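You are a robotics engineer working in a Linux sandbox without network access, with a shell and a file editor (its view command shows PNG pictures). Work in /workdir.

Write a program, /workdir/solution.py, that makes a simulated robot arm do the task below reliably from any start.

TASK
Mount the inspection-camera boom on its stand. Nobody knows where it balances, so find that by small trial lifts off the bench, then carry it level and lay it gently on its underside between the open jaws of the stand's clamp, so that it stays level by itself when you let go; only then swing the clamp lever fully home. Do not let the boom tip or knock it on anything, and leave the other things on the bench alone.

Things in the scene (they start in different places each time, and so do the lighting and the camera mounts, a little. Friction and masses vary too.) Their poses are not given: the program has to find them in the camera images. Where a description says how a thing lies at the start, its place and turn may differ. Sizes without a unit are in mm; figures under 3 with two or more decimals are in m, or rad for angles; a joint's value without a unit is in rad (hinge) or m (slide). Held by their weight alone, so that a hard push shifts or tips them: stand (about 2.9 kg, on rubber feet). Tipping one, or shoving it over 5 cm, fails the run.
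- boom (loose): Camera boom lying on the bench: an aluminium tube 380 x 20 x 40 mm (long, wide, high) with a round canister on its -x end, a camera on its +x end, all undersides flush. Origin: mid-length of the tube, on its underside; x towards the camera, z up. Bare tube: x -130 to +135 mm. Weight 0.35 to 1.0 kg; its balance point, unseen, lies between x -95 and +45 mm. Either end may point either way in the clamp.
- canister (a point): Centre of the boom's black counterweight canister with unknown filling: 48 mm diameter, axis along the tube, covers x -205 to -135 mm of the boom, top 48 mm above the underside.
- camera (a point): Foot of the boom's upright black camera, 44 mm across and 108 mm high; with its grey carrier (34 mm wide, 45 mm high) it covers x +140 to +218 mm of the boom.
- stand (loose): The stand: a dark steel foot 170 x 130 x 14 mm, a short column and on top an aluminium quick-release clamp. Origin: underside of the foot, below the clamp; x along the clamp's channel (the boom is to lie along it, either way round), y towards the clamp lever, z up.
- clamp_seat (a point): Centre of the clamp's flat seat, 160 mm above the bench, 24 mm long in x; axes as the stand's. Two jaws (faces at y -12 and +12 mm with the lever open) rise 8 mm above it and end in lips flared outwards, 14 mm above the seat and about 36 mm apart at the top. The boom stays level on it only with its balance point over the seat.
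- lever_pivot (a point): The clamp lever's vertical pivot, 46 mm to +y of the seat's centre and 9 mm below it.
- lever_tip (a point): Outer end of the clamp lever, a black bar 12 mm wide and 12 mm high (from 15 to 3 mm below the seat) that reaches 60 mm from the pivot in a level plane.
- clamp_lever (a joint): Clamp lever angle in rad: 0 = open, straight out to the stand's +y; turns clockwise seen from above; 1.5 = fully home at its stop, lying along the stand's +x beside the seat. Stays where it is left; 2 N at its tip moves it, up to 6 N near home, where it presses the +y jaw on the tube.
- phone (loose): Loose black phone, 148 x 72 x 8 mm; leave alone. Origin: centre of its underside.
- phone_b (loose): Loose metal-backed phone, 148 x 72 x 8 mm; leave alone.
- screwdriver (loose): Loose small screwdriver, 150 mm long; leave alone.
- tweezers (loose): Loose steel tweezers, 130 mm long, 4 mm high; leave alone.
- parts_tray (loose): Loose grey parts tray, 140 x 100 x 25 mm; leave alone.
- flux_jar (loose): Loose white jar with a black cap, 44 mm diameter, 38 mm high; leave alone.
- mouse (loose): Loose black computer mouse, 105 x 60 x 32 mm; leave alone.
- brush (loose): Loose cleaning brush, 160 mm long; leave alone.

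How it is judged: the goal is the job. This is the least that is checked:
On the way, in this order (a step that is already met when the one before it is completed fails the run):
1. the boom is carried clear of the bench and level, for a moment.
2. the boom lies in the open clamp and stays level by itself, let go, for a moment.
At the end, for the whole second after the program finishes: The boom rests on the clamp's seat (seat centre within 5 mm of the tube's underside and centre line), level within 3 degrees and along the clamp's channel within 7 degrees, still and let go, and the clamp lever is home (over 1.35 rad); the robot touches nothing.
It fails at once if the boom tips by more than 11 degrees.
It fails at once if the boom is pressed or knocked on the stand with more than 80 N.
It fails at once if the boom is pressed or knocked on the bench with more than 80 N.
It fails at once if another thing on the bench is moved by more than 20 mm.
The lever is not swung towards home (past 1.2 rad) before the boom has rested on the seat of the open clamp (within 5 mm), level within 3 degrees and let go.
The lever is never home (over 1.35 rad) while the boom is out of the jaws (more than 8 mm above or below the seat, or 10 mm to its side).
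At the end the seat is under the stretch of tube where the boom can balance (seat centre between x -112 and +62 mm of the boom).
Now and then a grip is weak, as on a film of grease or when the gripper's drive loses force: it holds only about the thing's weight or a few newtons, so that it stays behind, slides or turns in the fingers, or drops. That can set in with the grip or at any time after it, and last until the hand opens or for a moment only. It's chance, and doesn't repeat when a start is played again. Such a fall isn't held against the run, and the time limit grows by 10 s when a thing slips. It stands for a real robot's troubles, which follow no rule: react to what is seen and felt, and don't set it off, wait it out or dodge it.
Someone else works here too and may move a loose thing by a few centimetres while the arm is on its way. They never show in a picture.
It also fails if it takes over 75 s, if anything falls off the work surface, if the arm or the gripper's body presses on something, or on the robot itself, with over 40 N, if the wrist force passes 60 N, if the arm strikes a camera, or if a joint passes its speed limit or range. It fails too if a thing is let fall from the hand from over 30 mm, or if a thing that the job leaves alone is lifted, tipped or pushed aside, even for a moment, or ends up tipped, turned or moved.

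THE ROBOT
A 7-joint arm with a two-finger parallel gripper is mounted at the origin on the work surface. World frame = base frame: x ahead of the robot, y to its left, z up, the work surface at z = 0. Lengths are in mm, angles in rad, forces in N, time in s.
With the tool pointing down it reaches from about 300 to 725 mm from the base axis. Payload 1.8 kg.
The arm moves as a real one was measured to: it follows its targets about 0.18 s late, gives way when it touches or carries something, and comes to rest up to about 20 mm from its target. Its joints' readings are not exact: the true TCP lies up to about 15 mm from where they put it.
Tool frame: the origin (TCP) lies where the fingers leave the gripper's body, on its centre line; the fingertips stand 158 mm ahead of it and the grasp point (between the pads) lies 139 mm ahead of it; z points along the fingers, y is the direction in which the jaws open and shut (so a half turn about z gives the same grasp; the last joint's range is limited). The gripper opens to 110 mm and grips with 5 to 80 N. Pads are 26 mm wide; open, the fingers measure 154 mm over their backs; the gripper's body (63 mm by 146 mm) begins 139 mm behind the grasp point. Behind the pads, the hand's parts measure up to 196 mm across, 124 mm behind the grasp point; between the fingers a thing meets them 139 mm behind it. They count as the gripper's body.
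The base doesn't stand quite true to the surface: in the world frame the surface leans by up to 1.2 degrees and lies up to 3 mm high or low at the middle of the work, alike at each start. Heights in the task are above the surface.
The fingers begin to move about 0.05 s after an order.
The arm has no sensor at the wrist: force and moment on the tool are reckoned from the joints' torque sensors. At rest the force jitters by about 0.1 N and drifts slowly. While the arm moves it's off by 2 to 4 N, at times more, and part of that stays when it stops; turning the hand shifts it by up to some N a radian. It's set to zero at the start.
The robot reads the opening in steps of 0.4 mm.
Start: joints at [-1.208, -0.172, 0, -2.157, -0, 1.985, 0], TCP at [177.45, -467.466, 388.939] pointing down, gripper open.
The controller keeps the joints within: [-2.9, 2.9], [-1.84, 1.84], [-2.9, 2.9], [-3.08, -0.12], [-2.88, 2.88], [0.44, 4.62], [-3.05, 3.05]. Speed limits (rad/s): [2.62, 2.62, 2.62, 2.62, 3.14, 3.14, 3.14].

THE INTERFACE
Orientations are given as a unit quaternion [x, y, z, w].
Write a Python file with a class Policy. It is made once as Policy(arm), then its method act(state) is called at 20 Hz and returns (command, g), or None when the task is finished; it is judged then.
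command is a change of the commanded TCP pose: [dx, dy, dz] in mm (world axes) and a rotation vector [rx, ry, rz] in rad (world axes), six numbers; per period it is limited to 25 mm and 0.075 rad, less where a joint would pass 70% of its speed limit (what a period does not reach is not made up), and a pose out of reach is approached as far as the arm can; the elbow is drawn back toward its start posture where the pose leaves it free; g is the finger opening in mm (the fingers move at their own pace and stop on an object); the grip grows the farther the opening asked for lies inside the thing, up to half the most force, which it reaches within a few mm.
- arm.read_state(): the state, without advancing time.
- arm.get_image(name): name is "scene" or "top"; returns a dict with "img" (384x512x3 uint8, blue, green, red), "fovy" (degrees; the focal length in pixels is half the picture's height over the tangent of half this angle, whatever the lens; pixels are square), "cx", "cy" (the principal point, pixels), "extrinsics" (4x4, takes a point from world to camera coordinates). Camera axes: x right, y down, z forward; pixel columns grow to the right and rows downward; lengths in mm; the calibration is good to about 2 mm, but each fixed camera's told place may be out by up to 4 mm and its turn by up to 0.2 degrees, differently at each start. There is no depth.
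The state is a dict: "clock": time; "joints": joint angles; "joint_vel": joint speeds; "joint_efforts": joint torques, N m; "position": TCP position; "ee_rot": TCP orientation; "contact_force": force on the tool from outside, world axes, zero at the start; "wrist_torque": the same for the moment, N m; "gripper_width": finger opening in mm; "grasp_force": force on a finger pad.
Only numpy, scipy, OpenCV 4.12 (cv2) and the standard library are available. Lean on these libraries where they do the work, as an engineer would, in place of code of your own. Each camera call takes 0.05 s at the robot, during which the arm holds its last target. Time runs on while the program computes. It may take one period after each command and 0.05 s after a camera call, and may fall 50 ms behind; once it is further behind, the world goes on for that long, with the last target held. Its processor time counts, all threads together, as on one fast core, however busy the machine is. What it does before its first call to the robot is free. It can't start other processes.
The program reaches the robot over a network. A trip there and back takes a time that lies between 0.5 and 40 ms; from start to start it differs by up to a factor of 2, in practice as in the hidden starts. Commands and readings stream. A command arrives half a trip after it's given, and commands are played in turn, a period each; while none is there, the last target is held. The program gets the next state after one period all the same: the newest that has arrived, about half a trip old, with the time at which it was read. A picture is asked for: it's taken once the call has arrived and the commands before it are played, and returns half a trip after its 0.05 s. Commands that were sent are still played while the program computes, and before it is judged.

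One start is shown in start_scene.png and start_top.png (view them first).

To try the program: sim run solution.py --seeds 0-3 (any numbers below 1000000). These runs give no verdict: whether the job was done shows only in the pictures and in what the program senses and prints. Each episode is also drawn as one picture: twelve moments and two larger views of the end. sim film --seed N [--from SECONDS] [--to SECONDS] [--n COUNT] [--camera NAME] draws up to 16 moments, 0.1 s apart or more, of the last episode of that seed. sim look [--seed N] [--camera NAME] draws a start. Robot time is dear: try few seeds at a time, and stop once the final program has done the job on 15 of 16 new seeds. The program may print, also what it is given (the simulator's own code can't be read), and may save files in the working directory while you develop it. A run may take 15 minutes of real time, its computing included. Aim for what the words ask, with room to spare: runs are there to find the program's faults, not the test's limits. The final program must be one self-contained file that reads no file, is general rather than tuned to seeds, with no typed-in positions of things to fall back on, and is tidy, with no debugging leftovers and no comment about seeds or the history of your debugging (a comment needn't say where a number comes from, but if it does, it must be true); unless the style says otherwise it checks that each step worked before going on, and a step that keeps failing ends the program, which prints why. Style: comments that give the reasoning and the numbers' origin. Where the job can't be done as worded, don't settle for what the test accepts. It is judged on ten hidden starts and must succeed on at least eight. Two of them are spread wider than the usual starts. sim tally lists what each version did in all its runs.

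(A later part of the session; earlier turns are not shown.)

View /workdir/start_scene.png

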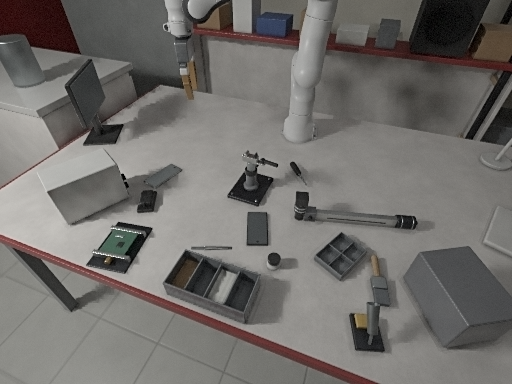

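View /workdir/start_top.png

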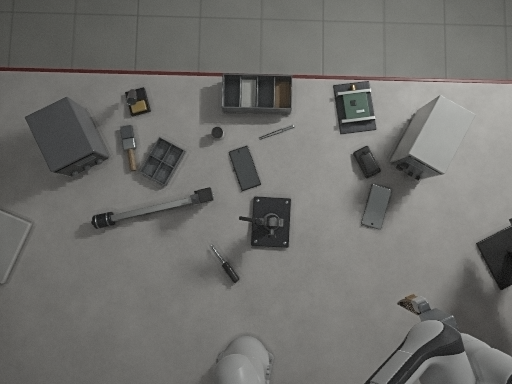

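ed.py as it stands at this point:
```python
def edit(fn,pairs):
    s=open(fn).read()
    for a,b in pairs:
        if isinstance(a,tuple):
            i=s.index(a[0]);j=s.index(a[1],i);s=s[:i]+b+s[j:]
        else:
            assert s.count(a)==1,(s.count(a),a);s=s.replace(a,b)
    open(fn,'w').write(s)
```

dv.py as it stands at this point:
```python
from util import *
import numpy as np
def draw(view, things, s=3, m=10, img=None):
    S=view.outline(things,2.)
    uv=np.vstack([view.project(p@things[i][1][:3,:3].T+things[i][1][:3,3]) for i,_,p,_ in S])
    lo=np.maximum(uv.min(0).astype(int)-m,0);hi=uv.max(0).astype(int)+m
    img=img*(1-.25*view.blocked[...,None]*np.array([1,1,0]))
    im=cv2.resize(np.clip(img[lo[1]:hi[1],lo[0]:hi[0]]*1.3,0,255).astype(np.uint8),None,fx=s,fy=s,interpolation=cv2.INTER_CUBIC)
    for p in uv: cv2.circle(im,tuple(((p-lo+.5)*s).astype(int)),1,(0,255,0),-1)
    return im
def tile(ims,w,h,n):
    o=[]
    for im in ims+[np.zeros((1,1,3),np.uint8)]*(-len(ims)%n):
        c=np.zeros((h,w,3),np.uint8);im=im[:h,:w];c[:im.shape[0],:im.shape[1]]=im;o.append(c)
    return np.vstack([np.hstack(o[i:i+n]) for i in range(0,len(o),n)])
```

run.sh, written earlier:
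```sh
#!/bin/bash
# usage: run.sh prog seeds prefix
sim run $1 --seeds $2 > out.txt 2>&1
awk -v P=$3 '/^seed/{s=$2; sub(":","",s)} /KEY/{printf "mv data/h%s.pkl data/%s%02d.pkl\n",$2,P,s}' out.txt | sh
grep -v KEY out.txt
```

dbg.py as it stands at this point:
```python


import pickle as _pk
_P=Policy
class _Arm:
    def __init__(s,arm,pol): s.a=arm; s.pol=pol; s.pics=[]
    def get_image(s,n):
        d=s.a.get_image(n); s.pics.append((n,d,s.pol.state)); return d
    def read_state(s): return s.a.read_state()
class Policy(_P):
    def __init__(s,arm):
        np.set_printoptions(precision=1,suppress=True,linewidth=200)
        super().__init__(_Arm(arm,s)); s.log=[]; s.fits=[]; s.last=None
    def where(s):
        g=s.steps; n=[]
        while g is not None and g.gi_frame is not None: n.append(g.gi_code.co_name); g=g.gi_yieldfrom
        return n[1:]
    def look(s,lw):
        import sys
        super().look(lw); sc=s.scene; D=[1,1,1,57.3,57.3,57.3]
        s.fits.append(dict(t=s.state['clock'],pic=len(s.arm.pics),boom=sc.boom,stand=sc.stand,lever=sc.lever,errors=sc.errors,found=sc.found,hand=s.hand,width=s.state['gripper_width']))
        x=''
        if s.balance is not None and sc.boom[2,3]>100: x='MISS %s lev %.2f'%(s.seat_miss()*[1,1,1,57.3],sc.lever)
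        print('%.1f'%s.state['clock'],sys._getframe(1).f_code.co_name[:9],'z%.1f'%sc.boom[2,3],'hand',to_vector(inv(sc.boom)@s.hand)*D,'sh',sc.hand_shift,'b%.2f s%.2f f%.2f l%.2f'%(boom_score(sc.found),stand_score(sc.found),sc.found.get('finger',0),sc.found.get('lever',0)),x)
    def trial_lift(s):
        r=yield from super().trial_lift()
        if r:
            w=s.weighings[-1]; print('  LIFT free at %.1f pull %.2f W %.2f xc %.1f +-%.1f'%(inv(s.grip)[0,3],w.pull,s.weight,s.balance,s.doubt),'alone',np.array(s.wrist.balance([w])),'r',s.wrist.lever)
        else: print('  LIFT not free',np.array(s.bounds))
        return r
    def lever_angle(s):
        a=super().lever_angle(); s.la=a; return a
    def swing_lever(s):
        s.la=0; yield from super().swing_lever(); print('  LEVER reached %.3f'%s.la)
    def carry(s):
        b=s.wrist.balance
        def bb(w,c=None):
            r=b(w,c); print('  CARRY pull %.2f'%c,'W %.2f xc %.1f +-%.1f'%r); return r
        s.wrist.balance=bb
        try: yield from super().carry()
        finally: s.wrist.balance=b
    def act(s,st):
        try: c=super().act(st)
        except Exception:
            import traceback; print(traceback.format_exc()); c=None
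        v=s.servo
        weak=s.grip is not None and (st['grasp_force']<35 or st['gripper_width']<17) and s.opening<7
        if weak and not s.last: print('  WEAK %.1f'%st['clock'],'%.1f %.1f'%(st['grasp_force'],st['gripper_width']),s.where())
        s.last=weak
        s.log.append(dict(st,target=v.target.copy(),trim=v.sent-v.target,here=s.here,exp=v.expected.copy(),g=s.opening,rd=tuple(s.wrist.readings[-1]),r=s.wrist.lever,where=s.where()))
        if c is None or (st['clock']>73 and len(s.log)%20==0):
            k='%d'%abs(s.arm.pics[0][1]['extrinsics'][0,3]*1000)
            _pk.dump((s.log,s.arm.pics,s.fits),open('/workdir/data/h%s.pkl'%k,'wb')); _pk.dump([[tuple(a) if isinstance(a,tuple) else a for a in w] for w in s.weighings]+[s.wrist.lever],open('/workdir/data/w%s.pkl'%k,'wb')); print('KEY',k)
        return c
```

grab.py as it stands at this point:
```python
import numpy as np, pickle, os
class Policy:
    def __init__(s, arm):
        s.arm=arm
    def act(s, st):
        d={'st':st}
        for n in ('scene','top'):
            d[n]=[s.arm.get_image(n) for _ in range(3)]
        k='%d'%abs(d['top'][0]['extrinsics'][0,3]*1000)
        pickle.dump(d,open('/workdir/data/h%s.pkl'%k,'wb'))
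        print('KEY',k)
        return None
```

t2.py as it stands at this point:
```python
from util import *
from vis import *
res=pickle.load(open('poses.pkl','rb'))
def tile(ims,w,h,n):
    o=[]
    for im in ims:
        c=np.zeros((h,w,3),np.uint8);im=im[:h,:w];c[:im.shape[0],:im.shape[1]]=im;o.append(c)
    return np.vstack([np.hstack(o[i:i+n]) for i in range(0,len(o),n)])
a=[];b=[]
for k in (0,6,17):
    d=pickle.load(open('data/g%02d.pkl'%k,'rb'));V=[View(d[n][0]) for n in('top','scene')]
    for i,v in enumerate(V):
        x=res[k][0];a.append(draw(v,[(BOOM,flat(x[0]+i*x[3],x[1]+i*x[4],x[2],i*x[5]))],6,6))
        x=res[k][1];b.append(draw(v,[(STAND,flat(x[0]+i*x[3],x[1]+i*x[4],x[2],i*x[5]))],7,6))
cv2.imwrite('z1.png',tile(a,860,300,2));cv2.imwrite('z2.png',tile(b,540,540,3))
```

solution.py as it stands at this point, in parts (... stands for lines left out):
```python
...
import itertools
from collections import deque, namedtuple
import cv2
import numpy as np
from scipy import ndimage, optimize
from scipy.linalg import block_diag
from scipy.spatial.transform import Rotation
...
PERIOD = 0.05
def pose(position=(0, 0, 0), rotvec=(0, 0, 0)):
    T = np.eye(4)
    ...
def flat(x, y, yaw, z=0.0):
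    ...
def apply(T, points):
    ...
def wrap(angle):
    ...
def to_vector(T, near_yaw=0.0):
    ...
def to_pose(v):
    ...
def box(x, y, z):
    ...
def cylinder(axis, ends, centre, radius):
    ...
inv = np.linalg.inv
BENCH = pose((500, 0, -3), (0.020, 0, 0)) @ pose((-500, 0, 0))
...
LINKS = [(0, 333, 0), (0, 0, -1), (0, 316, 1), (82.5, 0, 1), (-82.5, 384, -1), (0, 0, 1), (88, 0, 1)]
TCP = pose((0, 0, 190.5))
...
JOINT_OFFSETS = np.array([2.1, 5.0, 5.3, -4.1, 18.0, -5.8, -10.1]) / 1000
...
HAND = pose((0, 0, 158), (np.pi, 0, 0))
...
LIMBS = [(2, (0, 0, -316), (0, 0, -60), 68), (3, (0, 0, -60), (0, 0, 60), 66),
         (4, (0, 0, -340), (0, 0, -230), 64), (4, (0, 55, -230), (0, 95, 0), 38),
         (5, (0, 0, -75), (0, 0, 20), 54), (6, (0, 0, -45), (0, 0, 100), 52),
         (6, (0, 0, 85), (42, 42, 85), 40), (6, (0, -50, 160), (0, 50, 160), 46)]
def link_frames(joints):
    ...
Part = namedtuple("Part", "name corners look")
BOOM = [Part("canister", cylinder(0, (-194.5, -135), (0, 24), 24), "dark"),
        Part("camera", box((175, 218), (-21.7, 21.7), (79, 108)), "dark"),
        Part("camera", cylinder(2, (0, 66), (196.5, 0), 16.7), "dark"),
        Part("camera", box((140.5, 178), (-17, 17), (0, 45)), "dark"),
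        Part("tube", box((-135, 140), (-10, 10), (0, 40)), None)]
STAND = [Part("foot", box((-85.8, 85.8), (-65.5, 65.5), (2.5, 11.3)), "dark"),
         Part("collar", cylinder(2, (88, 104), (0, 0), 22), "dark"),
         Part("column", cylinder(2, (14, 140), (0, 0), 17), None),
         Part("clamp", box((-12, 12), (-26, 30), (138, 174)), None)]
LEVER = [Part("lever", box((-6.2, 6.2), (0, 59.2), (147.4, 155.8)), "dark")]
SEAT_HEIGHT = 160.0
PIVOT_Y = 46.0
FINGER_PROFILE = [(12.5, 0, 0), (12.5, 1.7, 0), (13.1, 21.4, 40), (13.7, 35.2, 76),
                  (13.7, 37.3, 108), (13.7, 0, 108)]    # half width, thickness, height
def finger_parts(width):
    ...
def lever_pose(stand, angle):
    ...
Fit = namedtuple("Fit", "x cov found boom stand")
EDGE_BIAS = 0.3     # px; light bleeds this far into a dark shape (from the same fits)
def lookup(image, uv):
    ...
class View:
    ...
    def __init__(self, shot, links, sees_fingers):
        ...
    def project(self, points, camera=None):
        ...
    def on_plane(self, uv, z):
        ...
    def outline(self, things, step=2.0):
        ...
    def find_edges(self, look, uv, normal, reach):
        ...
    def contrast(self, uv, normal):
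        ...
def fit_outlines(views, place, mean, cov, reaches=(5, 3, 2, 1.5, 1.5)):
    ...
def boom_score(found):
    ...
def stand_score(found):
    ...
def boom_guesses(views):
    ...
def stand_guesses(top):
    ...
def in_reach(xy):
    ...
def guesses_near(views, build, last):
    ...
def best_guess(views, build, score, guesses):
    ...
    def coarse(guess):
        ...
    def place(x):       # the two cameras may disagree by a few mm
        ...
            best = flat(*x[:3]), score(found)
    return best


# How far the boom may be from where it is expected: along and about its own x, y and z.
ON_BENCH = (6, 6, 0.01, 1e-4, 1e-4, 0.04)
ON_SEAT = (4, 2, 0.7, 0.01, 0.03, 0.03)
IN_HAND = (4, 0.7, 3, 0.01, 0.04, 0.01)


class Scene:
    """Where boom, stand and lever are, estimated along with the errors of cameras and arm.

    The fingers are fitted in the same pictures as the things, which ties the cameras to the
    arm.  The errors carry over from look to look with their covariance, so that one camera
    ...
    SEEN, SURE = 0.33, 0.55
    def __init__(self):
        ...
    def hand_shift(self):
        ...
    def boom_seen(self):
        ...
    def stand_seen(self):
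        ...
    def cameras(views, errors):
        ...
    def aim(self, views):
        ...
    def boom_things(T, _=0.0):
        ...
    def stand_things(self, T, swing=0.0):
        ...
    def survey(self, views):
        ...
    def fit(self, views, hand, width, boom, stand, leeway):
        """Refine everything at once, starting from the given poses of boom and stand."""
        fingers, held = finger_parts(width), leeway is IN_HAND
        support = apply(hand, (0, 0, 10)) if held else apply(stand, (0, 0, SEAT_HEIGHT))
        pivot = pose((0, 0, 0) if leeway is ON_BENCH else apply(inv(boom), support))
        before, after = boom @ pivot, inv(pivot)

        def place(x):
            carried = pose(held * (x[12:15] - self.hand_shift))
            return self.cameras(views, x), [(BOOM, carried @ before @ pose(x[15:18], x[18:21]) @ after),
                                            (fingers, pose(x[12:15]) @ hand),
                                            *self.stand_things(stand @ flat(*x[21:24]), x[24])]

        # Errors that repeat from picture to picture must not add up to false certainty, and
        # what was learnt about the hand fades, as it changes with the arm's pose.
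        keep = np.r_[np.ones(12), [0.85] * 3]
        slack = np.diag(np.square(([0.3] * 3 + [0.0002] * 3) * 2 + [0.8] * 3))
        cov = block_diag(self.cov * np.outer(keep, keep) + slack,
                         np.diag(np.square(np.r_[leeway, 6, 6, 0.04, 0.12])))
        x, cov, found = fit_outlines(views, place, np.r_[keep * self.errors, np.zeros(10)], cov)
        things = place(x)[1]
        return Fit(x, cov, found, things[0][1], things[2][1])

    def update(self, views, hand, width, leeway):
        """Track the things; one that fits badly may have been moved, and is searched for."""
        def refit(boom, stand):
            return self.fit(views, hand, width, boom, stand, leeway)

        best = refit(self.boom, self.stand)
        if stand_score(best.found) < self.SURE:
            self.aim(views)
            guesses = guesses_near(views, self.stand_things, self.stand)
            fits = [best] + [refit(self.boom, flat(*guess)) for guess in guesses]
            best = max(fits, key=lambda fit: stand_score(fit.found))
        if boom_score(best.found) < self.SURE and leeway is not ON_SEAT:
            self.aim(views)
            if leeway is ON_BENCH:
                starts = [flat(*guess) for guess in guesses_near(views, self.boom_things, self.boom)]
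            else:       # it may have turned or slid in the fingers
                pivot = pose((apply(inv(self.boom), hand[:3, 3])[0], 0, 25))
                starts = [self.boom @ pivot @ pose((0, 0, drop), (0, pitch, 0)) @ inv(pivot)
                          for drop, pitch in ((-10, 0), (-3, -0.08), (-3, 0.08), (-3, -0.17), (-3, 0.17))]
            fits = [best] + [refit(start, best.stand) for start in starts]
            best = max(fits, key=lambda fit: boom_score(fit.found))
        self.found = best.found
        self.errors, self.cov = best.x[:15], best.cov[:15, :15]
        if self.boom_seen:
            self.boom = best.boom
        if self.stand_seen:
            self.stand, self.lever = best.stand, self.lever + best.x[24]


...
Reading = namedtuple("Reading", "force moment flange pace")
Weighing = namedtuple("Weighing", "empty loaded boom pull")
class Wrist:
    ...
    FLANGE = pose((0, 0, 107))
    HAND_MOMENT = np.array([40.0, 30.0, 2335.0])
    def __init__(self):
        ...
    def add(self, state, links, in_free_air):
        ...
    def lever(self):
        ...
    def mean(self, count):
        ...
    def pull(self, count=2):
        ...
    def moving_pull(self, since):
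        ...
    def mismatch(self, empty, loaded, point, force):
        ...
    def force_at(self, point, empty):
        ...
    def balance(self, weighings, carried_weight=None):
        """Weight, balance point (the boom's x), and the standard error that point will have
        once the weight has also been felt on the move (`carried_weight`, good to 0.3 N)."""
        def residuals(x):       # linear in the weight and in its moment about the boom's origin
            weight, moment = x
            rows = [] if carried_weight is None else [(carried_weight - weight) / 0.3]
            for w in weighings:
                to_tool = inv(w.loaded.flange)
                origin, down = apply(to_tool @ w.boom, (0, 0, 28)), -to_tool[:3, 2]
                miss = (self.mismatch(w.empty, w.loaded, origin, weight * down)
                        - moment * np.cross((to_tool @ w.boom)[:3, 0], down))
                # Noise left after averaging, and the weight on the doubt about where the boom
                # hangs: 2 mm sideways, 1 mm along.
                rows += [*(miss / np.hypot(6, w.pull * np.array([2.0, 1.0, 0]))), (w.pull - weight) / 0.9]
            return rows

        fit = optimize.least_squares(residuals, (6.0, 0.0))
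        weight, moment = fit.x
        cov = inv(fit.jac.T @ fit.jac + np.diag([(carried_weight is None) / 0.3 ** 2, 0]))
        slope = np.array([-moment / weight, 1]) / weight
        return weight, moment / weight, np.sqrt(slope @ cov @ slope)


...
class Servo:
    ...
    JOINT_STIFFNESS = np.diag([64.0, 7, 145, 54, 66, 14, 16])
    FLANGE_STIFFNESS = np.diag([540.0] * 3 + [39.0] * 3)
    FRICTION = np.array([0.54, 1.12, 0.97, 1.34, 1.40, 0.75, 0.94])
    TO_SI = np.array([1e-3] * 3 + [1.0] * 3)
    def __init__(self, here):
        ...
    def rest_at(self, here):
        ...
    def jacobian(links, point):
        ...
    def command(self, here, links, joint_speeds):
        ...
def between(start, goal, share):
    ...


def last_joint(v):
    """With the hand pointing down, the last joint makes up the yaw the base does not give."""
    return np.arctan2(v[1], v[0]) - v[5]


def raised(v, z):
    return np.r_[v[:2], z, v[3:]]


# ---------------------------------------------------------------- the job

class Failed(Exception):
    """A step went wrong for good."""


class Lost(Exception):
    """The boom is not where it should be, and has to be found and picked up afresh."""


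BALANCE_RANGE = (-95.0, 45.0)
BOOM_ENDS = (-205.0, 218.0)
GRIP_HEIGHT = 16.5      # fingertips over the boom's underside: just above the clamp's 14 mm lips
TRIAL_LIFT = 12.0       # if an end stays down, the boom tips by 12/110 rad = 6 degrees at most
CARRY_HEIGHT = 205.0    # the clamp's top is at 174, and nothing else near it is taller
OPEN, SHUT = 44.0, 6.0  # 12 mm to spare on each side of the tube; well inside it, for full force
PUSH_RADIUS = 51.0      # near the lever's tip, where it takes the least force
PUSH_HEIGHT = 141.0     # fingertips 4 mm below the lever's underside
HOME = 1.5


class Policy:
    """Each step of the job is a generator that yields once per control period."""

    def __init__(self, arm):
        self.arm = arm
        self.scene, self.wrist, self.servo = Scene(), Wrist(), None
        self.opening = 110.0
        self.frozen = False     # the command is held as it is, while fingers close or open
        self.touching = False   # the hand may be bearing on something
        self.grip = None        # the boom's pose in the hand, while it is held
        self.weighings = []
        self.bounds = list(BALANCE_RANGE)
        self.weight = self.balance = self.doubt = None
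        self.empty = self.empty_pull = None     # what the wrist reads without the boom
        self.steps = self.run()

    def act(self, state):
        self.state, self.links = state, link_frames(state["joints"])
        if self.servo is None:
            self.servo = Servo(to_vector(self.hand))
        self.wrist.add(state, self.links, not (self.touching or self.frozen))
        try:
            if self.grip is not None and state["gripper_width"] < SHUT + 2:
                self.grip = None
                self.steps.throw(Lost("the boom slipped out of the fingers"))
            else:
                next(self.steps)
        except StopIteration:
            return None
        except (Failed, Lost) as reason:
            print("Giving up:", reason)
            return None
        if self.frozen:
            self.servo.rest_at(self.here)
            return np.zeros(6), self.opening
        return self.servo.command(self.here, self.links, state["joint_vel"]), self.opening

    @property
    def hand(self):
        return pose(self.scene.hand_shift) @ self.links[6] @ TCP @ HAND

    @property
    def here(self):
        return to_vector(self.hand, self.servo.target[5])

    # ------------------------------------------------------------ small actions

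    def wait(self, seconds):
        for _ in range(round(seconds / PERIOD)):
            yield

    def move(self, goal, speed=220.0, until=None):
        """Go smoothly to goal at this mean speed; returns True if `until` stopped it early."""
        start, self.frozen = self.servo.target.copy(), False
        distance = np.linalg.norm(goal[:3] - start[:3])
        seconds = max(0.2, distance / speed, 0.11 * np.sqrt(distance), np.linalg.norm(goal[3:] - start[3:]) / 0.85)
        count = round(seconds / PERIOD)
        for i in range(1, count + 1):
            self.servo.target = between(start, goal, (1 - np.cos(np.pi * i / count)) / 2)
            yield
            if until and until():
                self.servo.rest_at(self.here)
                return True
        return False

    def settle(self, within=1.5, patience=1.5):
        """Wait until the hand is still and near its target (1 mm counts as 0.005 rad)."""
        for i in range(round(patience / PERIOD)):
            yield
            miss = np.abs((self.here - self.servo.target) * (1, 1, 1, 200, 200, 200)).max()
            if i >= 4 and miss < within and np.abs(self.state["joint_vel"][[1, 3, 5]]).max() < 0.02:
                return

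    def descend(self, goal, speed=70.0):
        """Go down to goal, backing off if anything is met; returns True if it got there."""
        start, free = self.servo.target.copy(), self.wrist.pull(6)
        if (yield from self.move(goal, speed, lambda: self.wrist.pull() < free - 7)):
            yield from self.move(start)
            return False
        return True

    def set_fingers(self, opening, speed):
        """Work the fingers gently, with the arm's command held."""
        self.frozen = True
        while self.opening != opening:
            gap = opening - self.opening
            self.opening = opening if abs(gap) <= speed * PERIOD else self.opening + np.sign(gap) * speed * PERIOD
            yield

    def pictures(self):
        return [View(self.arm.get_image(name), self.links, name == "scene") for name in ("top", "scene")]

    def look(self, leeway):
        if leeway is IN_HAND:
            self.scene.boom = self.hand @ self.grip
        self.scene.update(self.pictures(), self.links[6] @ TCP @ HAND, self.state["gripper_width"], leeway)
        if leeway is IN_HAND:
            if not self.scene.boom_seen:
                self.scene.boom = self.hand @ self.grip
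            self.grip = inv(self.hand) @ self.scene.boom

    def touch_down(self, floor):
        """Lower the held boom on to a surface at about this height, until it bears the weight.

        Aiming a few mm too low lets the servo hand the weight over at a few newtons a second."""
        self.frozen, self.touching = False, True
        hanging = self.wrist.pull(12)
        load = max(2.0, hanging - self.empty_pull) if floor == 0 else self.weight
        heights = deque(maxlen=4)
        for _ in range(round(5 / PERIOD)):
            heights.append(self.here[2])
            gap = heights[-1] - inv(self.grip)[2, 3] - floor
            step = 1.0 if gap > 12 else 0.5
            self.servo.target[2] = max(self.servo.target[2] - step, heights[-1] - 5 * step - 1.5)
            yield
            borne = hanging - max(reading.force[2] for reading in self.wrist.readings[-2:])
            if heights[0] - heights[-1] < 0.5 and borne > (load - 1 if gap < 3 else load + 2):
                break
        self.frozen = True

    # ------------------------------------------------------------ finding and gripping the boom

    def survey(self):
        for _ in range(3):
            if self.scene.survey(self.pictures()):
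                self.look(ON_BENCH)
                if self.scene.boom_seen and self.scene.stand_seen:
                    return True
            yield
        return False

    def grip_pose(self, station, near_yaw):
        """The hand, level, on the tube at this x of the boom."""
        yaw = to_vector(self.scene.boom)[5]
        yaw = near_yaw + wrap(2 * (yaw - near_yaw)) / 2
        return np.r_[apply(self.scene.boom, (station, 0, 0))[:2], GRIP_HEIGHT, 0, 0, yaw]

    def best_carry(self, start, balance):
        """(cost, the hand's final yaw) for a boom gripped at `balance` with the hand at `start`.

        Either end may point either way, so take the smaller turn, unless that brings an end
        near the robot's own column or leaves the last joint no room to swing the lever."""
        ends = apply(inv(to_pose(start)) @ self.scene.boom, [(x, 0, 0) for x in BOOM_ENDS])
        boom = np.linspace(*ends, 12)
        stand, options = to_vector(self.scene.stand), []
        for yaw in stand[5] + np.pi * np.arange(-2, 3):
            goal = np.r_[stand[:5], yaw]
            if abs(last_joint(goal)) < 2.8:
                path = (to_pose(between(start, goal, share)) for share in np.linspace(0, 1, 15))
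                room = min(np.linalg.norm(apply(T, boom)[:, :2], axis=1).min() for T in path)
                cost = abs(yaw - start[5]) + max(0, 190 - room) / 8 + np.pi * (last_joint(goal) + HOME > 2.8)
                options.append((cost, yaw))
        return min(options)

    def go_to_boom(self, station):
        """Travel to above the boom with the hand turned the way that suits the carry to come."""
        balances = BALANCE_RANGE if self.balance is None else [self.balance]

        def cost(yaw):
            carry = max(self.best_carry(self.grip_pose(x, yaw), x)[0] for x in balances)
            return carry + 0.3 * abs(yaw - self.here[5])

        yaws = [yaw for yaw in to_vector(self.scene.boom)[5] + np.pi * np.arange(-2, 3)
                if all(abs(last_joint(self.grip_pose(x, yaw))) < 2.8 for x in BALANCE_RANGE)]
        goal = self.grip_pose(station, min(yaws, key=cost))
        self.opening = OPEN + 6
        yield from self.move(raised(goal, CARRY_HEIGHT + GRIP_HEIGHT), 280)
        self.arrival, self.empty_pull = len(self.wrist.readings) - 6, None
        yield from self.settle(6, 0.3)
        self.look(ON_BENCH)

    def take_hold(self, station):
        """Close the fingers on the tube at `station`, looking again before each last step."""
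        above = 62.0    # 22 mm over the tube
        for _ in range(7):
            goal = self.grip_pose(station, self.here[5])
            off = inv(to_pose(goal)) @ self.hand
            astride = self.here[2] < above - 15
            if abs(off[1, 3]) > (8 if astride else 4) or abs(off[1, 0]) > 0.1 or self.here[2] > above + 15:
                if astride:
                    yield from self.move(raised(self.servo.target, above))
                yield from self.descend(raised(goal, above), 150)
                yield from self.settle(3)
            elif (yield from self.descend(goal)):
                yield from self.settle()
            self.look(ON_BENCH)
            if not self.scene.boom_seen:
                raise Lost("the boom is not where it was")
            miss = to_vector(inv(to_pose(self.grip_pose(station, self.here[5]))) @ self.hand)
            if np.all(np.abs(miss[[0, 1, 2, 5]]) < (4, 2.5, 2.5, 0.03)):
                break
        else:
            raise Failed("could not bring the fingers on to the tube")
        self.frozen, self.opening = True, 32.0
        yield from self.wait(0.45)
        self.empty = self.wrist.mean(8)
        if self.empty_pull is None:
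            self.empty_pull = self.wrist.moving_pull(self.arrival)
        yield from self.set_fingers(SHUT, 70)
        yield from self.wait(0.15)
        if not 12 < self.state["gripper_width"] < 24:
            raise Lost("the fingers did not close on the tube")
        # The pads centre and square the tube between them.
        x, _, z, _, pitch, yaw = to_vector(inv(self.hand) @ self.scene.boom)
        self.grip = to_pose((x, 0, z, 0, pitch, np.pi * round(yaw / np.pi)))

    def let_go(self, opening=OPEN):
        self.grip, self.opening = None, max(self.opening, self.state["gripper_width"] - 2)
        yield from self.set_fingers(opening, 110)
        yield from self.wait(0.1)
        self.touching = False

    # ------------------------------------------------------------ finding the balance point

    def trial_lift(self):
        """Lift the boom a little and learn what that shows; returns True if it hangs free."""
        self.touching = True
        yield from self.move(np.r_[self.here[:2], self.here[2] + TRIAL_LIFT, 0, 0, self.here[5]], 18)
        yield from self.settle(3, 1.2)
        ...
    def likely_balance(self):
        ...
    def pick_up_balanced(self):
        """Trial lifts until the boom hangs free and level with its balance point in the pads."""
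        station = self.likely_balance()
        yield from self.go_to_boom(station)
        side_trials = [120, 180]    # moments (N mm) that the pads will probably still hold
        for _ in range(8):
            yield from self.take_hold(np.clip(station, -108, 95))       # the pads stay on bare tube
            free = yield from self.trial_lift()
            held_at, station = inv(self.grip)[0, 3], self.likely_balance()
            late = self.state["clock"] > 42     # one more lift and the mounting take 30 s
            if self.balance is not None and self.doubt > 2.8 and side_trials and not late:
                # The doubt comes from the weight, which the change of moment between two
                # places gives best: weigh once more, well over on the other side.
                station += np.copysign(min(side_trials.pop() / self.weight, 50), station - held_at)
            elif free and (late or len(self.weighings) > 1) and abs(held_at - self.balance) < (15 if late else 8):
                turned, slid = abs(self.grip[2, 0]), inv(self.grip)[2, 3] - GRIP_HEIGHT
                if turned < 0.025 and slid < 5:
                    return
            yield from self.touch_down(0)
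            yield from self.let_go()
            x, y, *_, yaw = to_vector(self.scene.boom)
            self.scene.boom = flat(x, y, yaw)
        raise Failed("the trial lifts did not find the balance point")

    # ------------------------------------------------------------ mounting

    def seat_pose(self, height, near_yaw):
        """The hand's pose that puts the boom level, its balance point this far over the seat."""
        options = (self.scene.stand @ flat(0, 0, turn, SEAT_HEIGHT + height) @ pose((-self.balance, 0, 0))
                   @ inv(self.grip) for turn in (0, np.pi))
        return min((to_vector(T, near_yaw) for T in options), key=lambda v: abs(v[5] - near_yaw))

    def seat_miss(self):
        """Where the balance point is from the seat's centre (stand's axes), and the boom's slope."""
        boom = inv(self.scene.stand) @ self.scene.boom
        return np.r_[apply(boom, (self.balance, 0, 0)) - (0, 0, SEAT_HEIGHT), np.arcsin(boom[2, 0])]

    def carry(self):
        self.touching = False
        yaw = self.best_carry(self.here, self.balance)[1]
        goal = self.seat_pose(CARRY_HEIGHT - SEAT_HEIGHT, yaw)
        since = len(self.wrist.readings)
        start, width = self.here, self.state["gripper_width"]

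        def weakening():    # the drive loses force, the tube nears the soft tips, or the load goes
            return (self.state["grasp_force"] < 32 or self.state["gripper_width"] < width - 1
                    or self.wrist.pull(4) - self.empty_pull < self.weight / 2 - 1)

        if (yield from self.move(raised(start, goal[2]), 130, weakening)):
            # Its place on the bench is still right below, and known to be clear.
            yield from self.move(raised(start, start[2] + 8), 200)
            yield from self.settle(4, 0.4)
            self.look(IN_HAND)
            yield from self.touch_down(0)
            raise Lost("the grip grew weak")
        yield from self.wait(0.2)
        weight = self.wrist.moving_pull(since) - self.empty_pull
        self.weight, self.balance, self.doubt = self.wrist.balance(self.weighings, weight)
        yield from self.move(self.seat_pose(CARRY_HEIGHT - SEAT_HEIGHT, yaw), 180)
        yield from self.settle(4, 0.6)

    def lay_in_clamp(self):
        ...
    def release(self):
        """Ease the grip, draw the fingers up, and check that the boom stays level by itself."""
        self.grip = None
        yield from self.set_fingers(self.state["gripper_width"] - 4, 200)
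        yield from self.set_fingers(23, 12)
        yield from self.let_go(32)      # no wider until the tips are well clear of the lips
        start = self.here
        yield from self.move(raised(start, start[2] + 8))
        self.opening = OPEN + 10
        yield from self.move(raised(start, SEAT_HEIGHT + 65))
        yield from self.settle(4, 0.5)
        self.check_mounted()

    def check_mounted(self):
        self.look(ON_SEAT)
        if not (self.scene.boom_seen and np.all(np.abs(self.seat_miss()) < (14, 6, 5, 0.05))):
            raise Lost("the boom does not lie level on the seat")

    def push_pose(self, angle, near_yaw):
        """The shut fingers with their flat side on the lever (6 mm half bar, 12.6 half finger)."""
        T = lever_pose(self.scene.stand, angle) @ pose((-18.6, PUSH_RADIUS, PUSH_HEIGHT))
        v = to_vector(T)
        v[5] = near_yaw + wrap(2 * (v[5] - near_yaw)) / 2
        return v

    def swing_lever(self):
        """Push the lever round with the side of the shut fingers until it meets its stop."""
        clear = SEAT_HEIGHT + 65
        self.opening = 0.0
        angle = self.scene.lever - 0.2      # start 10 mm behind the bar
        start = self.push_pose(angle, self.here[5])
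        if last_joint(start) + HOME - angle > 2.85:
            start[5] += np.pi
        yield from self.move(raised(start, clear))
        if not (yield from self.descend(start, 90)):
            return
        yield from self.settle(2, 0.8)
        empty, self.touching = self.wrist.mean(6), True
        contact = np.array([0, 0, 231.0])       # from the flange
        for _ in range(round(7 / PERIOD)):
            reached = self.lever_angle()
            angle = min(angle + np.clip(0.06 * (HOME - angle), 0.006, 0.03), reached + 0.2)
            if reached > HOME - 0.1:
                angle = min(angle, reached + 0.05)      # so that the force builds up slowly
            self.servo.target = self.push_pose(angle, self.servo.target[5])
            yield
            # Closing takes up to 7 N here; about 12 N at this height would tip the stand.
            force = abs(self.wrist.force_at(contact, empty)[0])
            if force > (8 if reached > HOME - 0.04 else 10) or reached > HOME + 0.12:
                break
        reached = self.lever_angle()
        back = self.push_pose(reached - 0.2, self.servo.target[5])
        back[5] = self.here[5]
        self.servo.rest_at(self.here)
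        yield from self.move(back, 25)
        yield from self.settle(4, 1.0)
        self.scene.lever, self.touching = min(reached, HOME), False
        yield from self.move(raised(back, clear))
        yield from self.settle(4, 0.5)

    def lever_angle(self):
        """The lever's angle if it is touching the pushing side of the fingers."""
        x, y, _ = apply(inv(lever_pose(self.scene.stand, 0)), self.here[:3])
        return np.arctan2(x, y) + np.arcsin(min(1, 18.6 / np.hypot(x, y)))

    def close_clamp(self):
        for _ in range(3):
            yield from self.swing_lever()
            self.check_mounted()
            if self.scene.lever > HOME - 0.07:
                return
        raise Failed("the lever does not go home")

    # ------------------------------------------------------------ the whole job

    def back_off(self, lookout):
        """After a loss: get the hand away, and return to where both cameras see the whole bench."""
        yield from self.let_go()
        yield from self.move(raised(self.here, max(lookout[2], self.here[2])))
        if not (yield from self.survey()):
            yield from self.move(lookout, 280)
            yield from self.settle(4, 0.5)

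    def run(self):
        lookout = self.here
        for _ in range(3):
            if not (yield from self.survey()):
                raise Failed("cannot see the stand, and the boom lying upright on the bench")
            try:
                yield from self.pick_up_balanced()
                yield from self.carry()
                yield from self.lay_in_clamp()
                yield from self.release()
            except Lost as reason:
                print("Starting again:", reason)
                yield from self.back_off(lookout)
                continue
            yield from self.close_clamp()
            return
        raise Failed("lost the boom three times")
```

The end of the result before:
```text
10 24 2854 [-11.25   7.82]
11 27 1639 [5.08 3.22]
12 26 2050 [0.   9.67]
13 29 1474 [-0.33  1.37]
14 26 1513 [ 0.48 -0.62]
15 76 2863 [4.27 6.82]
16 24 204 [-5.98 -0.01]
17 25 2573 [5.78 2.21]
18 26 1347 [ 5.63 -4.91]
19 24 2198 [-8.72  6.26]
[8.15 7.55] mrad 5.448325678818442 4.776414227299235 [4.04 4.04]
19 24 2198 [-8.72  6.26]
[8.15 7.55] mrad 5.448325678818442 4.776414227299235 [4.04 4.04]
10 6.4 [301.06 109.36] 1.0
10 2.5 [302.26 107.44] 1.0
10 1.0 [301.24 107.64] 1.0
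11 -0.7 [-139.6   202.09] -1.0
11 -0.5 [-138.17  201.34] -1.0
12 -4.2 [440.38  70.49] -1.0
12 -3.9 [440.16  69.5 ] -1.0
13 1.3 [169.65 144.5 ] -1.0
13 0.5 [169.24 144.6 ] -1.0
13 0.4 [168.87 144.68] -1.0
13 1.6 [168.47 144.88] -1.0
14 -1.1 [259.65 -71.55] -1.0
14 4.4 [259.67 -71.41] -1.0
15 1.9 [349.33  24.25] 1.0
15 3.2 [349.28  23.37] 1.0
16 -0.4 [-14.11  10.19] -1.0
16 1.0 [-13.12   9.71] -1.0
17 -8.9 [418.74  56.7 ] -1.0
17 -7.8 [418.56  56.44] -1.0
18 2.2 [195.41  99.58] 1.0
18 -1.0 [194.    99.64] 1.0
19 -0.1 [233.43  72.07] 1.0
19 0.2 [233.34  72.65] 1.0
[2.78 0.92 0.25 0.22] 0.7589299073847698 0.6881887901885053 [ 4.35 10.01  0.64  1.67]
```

```bash
cd /workdir; python3 - <<'E'
from ed import edit
edit('part1.py',[
('''IN_HAND = (4, 0.7, 3, 0.01, 0.04, 0.01)
''','''IN_HAND = (1.5, 0.7, 1, 0.006, 0.006, 0.006)
SLIPPED = (4, 0.7, 4, 0.01, 0.04, 0.01)
'''),
("leeway is IN_HAND\n","leeway in (IN_HAND, SLIPPED)\n"),
(('''        def refit(boom, stand):''','''        self.found = best.found'''),'''        def better(best, score, starts, leeway):
            """Another place is believed only if it fits clearly better."""
            other = max((self.fit(views, hand, width, *start, leeway) for start in starts),
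                        key=lambda fit: score(fit.found))
            return other if score(other.found) > score(best.found) + 0.08 else best

        best = self.fit(views, hand, width, self.boom, self.stand, leeway)
        if stand_score(best.found) < self.SURE:
            self.aim(views)
            guesses = guesses_near(views, self.stand_things, self.stand)
            best = better(best, stand_score, [(self.boom, flat(*g)) for g in guesses], leeway)
        if leeway is ON_BENCH and boom_score(best.found) < self.SURE:
            self.aim(views)
            guesses = guesses_near(views, self.boom_things, self.boom)
            best = better(best, boom_score, [(flat(*g), best.stand) for g in guesses], leeway)
        if leeway is IN_HAND:       # it may have slid down or turned in the fingers
            slips = [(0, 0)]
            if boom_score(best.found) < self.SURE:
                slips += [(-10, 0), (-3, -0.07), (-3, 0.07), (-3, -0.16), (-3, 0.16)]
            pivot = pose((apply(inv(self.boom), hand[:3, 3])[0], 0, 25))
            starts = [self.boom @ pivot @ pose((0, 0, z), (0, pitch, 0)) @ inv(pivot) for z, pitch in slips]
            best = better(best, boom_score, [(start, best.stand) for start in starts], SLIPPED)
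'''),
])
edit('part2.py',[
("good to 0.3 N","good to 0.2 N"),("(carried_weight - weight) / 0.3","(carried_weight - weight) / 0.2"),("/ 0.3 ** 2","/ 0.2 ** 2"),
('''                break
        self.frozen = True

''','''                break
            if gap < -4:        # the fingers are sliding down the tube
                break
        self.frozen = True

'''),
('''        station = self.likely_balance()
        yield from self.go_to_boom(station)
''','''        station = self.likely_balance()
'''),
('''                if turned < 0.025 and slid < 5:
                    return
            yield from self.touch_down(0)
            yield from self.let_go()
            x, y, *_, yaw = to_vector(self.scene.boom)
            self.scene.boom = flat(x, y, yaw)
''','''                if turned < 0.025 and abs(slid) < 5 and self.state["grasp_force"] > FIRM:
                    return
            yield from self.put_back()
'''),
('''    # ------------------------------------------------------------ finding the balance point
''','''    def put_back(self):
        yield from self.touch_down(0)
        x, y, *_, yaw = to_vector(self.hand @ self.grip)
        self.scene.boom = flat(x, y, yaw)
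        yield from self.let_go()

    # ------------------------------------------------------------ finding the balance point
'''),
('''PUSH_RADIUS =''','''FIRM = 32.0             # a sound grip reads 40 N
PUSH_RADIUS ='''),
('''self.state["grasp_force"] < 32''','''self.state["grasp_force"] < FIRM'''),
('''    def carry(self):
''','''    def carry(self):
        """Raise the boom and take it over the stand; returns False if it had to be put back."""
'''),
('''            yield from self.move(raised(start, start[2] + 8), 200)''','''            yield from self.move(raised(start, start[2] + 12), 200)'''),
('''            yield from self.touch_down(0)
            raise Lost("the grip grew weak")
''','''            yield from self.put_back()
            return False
'''),
('''        yield from self.settle(4, 0.6)
''','''        yield from self.settle(4, 0.6)
        return True
'''),
('''        yield from self.settle(4, 0.5)
        self.check_mounted()

    def check_mounted(self):
        self.look(ON_SEAT)
        if not (self.scene.boom_seen and np.all(np.abs(self.seat_miss()) < (14, 6, 5, 0.05))):
            raise Lost("the boom does not lie level on the seat")
''','''        yield from self.settle(4, 0.5)
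        if not self.lies_on_seat():
            raise Lost("the boom did not stay level on the seat")

    def lies_on_seat(self):
        self.look(ON_SEAT)
        return self.scene.boom_seen and np.all(np.abs(self.seat_miss()) < (14, 6, 5, 0.05))
'''),
('''            self.check_mounted()
''','''            if not self.lies_on_seat():
                raise Failed("the boom has left the seat")
'''),
(('''    def back_off(self, lookout):''','''            yield from self.close_clamp()'''),'''    def mount(self):
        yield from self.go_to_boom(self.likely_balance())
        for _ in range(3):
            yield from self.pick_up_balanced()
            if (yield from self.carry()):
                yield from self.lay_in_clamp()
                yield from self.release()
                return
        raise Failed("the grip keeps growing weak")

    def recover(self, lookout):
        """Find the lost boom again; returns True if it dropped into the clamp and lies well."""
        yield from self.wait(0.4)
        yield from self.let_go(32)
        yield from self.move(raised(self.here, max(lookout[2], self.here[2])))
        yield from self.settle(4, 0.5)
        if self.balance is not None and np.linalg.norm(self.here[:2] - self.scene.stand[:2, 3]) < 30:
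            self.scene.boom = self.seated_boom(0, to_vector(self.scene.boom)[5])
            if self.lies_on_seat():
                return True
        if not (yield from self.survey()):
            yield from self.move(lookout, 280)      # from there the arm blocks neither camera
            yield from self.settle(4, 0.5)
            if not (yield from self.survey()):
                raise Failed("the boom no longer lies upright on the bench")
        return False

    def run(self):
        lookout = self.here
        if not (yield from self.survey()):
            raise Failed("cannot find the boom and the stand")
        for _ in range(3):
            try:
                yield from self.mount()
            except Lost as reason:
                print("Looking for the boom again:", reason)
                if not (yield from self.recover(lookout)):
                    continue
'''),
(('''    def seat_pose(self''','''    def seat_miss'''),'''    def seated_boom(self, height, near_yaw):
        """The boom level along the channel, its balance point this far over the seat."""
        x, y, *_, yaw = to_vector(self.scene.stand)
        return flat(x, y, along(yaw, near_yaw), SEAT_HEIGHT + height) @ pose((-self.balance, 0, 0))

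    def seat_pose(self, height, near_yaw):
        """The hand's pose for seated_boom, whatever way the boom sits in the fingers."""
        boom = self.seated_boom(height, near_yaw + to_vector(self.grip)[5])
        return to_vector(boom @ inv(self.grip), near_yaw)

'''),
('''        yaw = to_vector(self.scene.boom)[5]
        yaw = near_yaw + wrap(2 * (yaw - near_yaw)) / 2
''','''        yaw = along(to_vector(self.scene.boom)[5], near_yaw)
'''),
('''        v = to_vector(T)
        v[5] = near_yaw + wrap(2 * (v[5] - near_yaw)) / 2
        return v
''','''        v = to_vector(T)
        return np.r_[v[:5], along(v[5], near_yaw)]
'''),
('''def raised(v, z):''','''def along(yaw, near_yaw):
    """This yaw or the opposite one, whichever is nearer."""
    return near_yaw + wrap(2 * (yaw - near_yaw)) / 2


def raised(v, z):'''),
("    def best_carry(self, start, balance):","    def best_carry(self, start):"),
('for a boom gripped at `balance` with the hand at `start`','for the boom gripped with the hand at `start`'),
("self.best_carry(self.grip_pose(x, yaw), x)","self.best_carry(self.grip_pose(x, yaw))"),
("self.best_carry(self.here, self.balance)","self.best_carry(self.here)"),
("        except (Failed, Lost) as reason:","        except Failed as reason:"),
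("        self.empty = self.empty_pull = None     # what the wrist reads without the boom\n","        self.empty = self.empty_pull = None     # what the wrist reads without the boom\n        self.arrival = 0        # index of the wrist's reading on arriving over the boom\n"),
])
edit('dbg.py',[("try: yield from super().carry()","try: return (yield from super().carry())")])
E
cat part1.py part2.py > solution.py
cat > grab.py <<'E'
import numpy as np, pickle
class Policy:
    def __init__(s, arm): s.arm=arm
    def act(s, st):
        d={'st':st}
        for n in ('scene','top'): d[n]=[s.arm.get_image(n)]
        k='%d'%abs(d['top'][0]['extrinsics'][0,3]*1000)
        pickle.dump(d,open('/workdir/data/h%s.pkl'%k,'wb')); print('KEY',k)
E
./run.sh grab.py 20-79 g >/dev/null
cat > t11.py <<'E'
from dv import *
from solution import *
import solution
for k in range(20,80):
    d=pickle.load(open('data/g%02d.pkl'%k,'rb'));L=link_frames(d['st']['joints'])
    V=[View(d[n][0],L,n=='scene') for n in('top','scene')];s=Scene();ok=s.survey(V)
    if not ok: print(k,'FAIL');continue
    s.update(V,L[6]@TCP@HAND,110,ON_BENCH)
    s2=Scene();flip=best_guess(V,s2.stand_things,stand_score,[to_vector(s.stand)[[0,1,5]]+[0,0,np.pi]])[1];same=best_guess(V,s2.stand_things,stand_score,[to_vector(s.stand)[[0,1,5]]])[1]
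    sc=sorted([best_guess(V,s.boom_things,boom_score,[g])[1] for g in boom_guesses(V) if np.hypot(*(g[:2]-s.boom[:2,3]))>40 or np.cos(g[2]-to_vector(s.boom)[5])<.9][::8] or [0])[-1]
    tip=apply(inv(s.boom)@lever_pose(s.stand,s.lever),(0,60,0))
    p=Policy(None);p.scene=s;cs=[]
    for yaw in to_vector(s.boom)[5]+np.pi*np.arange(-2,3):
        if all(abs(last_joint(p.grip_pose(x,yaw)))<2.8 for x in BALANCE_RANGE): cs.append(max(p.best_carry(p.grip_pose(x,yaw))[0] for x in BALANCE_RANGE))
    print(k,to_vector(s.boom)[[0,1,5]],to_vector(s.stand)[[0,1,5]],'b%.2f (%.2f) s%.2f (%.2f/%.2f)'%(boom_score(s.found),sc,stand_score(s.found),same,flip),'tip',tip[:2].round(),'cost',np.array(cs),'<<<' if abs(tip[1])<85 and abs(tip[0])<240 else '')
E
python3 t11.py
```

```text
20 [471.    90.95  -1.78] [ 597.31 -289.65    0.29] b0.71 (0.28) s0.79 (0.80/0.67) tip [252. 155.] cost [2.07 1.07] 
21 [ 512.47 -188.59    1.37] [538.44 183.13  -0.23] b0.76 (0.26) s0.78 (0.79/0.66) tip [475.  39.] cost [1.54 1.54] 
22 [577.6  288.48   2.21] [ 485.72 -203.      0.2 ] b0.64 (0.26) s0.76 (0.76/0.62) tip [-247.  316.] cost [1.14 2.01] 
23 [632.87 244.06   1.84] [ 574.28 -122.49   -0.26] b0.70 (0.20) s0.80 (0.80/0.64) tip [-252.   92.] cost [1.04 2.1 ] 
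24 [574.57 146.57   2.08] [ 435.17 -273.53   -0.25] b0.67 (0.26) s0.80 (0.82/0.66) tip [-229.  247.] cost [0.82 2.33] 
25 [ 601.8  -229.58   -1.76] [520.9  291.44   0.17] b0.59 (0.32) s0.76 (0.76/0.61) tip [-597. -210.] cost [1.93 1.21] 
26 [ 529.32 -279.91   -2.25] [490.4  309.11  -0.28] b0.66 (0.31) s0.84 (0.84/0.68) tip [-532. -440.] cost [1.97 1.17] 
27 [544.45 310.53   1.85] [ 429.32 -211.7    -0.18] b0.65 (0.24) s0.77 (0.77/0.63) tip [-381.  197.] cost [2.04 2.02] 
28 [ 527.49 -128.36    0.47] [466.38 141.52   0.27] b0.68 (0.25) s0.79 (0.80/0.66) tip [ 97. 370.] cost [4.85 0.2 ] 
29 [ 445.28 -140.41   -2.15] [404.25 129.52  -0.07] b0.76 (0.28) s0.81 (0.82/0.66) tip [-297. -231.] cost [2.08 2.08] 
30 [ 537.98 -107.28    0.77] [443.95 319.77  -0.23] b0.78 (0.23) s0.82 (0.83/0.68) tip [323. 423.] cost [2.13 1.01] 
31 [555.34  87.22  -0.69] [ 601.81 -242.35   -0.19] b0.61 (0.18) s0.74 (0.74/0.57) tip [ 198. -129.] cost [0.5  2.64] 
32 [611.21 172.26   1.72] [ 432.98 -238.23    0.1 ] b0.67 (0.24) s0.78 (0.78/0.63) tip [-274.  227.] cost [1.53 1.62] 
33 [476.7  106.18   1.27] [ 498.8  -285.76    0.03] b0.70 (0.24) s0.75 (0.75/0.64) tip [-266. -109.] cost [1.9  1.24] 
34 [ 452.64 -150.97   -1.93] [519.59 153.44   0.24] b0.76 (0.45) s0.78 (0.78/0.63) tip [-401.  -96.] cost [2.18 0.97] 
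35 [417.37 210.35   1.19] [ 489.28 -223.71    0.24] b0.81 (0.18) s0.77 (0.76/0.62) tip [-285. -175.] cost [2.2  0.94] 
36 [ 586.1  -276.44   -2.04] [429.05 266.44   0.03] b0.73 (0.26) s0.83 (0.84/0.68) tip [-509. -429.] cost [2.08 1.07] 
37 [ 556.32 -164.42    1.  ] [471.8  297.83  -0.14] b0.64 (0.22) s0.79 (0.80/0.65) tip [439. 365.] cost [2.   1.14] 
38 [ 445.88 -305.37    1.72] [566.34 138.34  -0.  ] b0.61 (0.23) s0.80 (0.80/0.64) tip [ 524. -207.] cost [1.42 1.72] 
39 [605.2  230.26  -1.33] [ 441.81 -329.36   -0.16] b0.75 (0.23) s0.77 (0.77/0.63) tip [ 409. -246.] cost [1.17 1.98] 
40 [567.22 204.07   2.42] [ 540.64 -180.62   -0.1 ] b0.73 (0.21) s0.75 (0.75/0.62) tip [-180.  215.] cost [0.63 2.51] 
41 [450.33 -93.83   1.27] [535.87 258.83   0.06] b0.76 (0.45) s0.80 (0.80/0.65) tip [464.  52.] cost [1.93 1.21] 
42 [600.11 240.72  -0.78] [ 421.53 -175.28   -0.01] b0.68 (0.25) s0.75 (0.75/0.62) tip [  99. -339.] cost [0.77 2.37] 
43 [ 518.16 -194.09   -1.95] [395.22 283.91  -0.14] b0.73 (0.24) s0.82 (0.82/0.68) tip [-502. -313.] cost [1.81 1.33] 
44 [598.53 157.27   1.85] [ 579.   -285.44   -0.1 ] b0.69 (0.26) s0.77 (0.77/0.65) tip [-325.   95.] cost [1.18 1.96] 
45 [ 457.98 -106.22   -1.63] [400.5  262.78   0.06] b0.73 (0.28) s0.86 (0.87/0.71) tip [-471.  -83.] cost [1.69 1.69] 
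46 [ 536.33 -296.26    0.46] [459.47  98.77   0.16] b0.62 (0.31) s0.80 (0.80/0.64) tip [146. 486.] cost [6.84 0.3 ] 
47 [ 644.01 -215.44    1.2 ] [559.02 217.44   0.22] b0.67 (0.34) s0.81 (0.81/0.67) tip [461. 295.] cost [2.16 0.98] 
48 [ 551.68 -298.46    1.48] [426.12 191.21   0.02] b0.72 (0.27) s0.85 (0.85/0.69) tip [582. 179.] cost [1.69 1.46] 
49 [485.66 310.75   1.37] [ 599.13 -152.84    0.13] b0.66 (0.20) s0.73 (0.73/0.58) tip [-330. -175.] cost [1.9  1.25] 
50 [524.51 -88.29  -1.49] [470.58 219.21   0.03] b0.78 (0.20) s0.81 (0.82/0.66) tip [-416.  -23.] cost [1.53 1.53] 
51 [603.22  74.51   2.28] [ 469.65 -232.24   -0.28] b0.69 (0.25) s0.75 (0.75/0.61) tip [-96. 208.] cost [0.58 2.56] 
52 [479.   236.78  -0.23] [ 469.   -284.13   -0.29] b0.69 (0.25) s0.80 (0.80/0.66) tip [ 125. -406.] cost [0.06 3.2 ] 
53 [543.97 351.23  -0.97] [ 456.85 -219.8     0.12] b0.72 (0.21) s0.81 (0.81/0.66) tip [ 334. -337.] cost [1.09 2.05] 
54 [387.82 182.35   2.09] [ 439.57 -163.48   -0.22] b0.66 (0.19) s0.77 (0.78/0.63) tip [-256.   48.] cost [5.23 2.31] 
55 [545.16 344.99  -1.35] [ 621.58 -139.12    0.27] b0.76 (0.18) s0.68 (0.69/0.53) tip [383. -32.] cost [1.62 1.53] 
56 [ 494.2  -313.86    0.72] [490.95 262.67  -0.08] b0.72 (0.28) s0.81 (0.81/0.66) tip [457. 506.] cost [2.33 0.81] 
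57 [471.98 264.92  -1.37] [ 591.42 -162.32    0.05] b0.79 (0.32) s0.81 (0.81/0.66) tip [338.  50.] cost [1.43 1.71] 
58 [488.55 300.79   2.69] [ 579.45 -299.1    -0.22] b0.63 (0.22) s0.66 (0.67/0.54) tip [-329.  396.] cost [0.23 2.91] 
59 [479.43 110.03  -1.33] [ 463.42 -304.99    0.28] b0.76 (0.28) s0.69 (0.70/0.56) tip [ 294. -108.] cost [1.61 1.53] 
60 [445.73 128.91  -1.17] [ 423.75 -248.9     0.29] b0.73 (0.36) s0.75 (0.76/0.61) tip [ 235. -153.] cost [1.47 1.68] 
61 [460.16 316.54  -1.34] [ 632.95 -252.73   -0.22] b0.80 (0.22) s0.76 (0.76/0.62) tip [502.  89.] cost [1.11 2.03] 
62 [552.79 132.46   2.23] [ 473.44 -296.72    0.23] b0.72 (0.30) s0.70 (0.71/0.57) tip [-196.  279.] cost [1.14 2.  ] 
63 [ 421.35 -155.03    0.77] [566.44 281.58   0.16] b0.74 (0.26) s0.79 (0.79/0.65) tip [468. 300.] cost [2.54 0.6 ] 
64 [497.01 201.15   1.62] [ 589.92 -198.33    0.08] b0.72 (0.22) s0.67 (0.67/0.54) tip [-297.  -72.] cost [1.6  1.54] 
65 [612.42 151.28   1.58] [ 576.18 -273.36   -0.27] b0.65 (0.21) s0.66 (0.68/0.57) tip [-323.    9.] cost [1.29 1.85] 
66 [409.67 131.95   1.66] [ 521.54 -234.74   -0.03] b0.72 (0.21) s0.76 (0.77/0.62) tip [-272. -103.] cost [1.45 1.69] 
67 [440.31 207.01   2.33] [ 422.6  -283.85   -0.09] b0.73 (0.33) s0.77 (0.78/0.62) tip [-281.  266.] cost [0.72 2.42] 
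68 [ 563.   -184.56    1.72] [540.16 282.74   0.02] b0.68 (0.26) s0.80 (0.80/0.65) tip [571. -61.] cost [1.44 1.44] 
69 [482.04 270.56   2.73] [ 443.56 -120.6    -0.14] b0.58 (0.21) s0.67 (0.67/0.51) tip [-95. 271.] cost [4.78 2.87] 
70 [ 411.29 -117.6    -1.83] [493.97 193.98  -0.3 ] b0.74 (0.20) s0.77 (0.78/0.63) tip [-428.    8.] cost [1.53 1.53] 
71 [ 468.66 -175.06    1.28] [384.59 188.49  -0.18] b0.75 (0.20) s0.80 (0.81/0.66) tip [430. 196.] cost [1.68 1.46] 
72 [599.54  90.15   1.77] [ 612.09 -326.54   -0.27] b0.65 (0.45) s0.59 (0.59/0.58) tip [-322.   14.] cost [1.1  2.04] 
73 [420.92 164.7   -1.32] [ 549.93 -312.97   -0.19] b0.78 (0.25) s0.73 (0.73/0.59) tip [404.  57.] cost [1.12 2.02] 
74 [529.25 172.02  -0.52] [ 526.04 -239.43    0.24] b0.78 (0.23) s0.80 (0.80/0.66) tip [ 134. -278.] cost [0.76 2.38] 
75 [ 466.18 -195.06    1.82] [590.71 300.91   0.27] b0.81 (0.27) s0.81 (0.82/0.69) tip [ 557. -239.] cost [1.59 1.55] 
76 [443.86 216.16  -1.44] [ 429.85 -136.03    0.02] b0.76 (0.26) s0.82 (0.82/0.66) tip [244. -37.] cost [1.46 2.42] 
77 [543.38 306.55  -1.5 ] [ 591.52 -302.56   -0.25] b0.80 (0.26) s0.75 (0.75/0.64) tip [513.  47.] cost [1.26 1.89] 
78 [484.21 313.77  -0.85] [ 518.02 -133.71   -0.11] b0.74 (0.27) s0.77 (0.77/0.61) tip [ 292. -188.] cost [0.74 2.4 ] 
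79 [518.82  69.1    2.17] [ 614.02 -204.07   -0.07] b0.68 (0.48) s0.78 (0.78/0.65) tip [-202.    4.] cost [0.9  2.24] <<<
```

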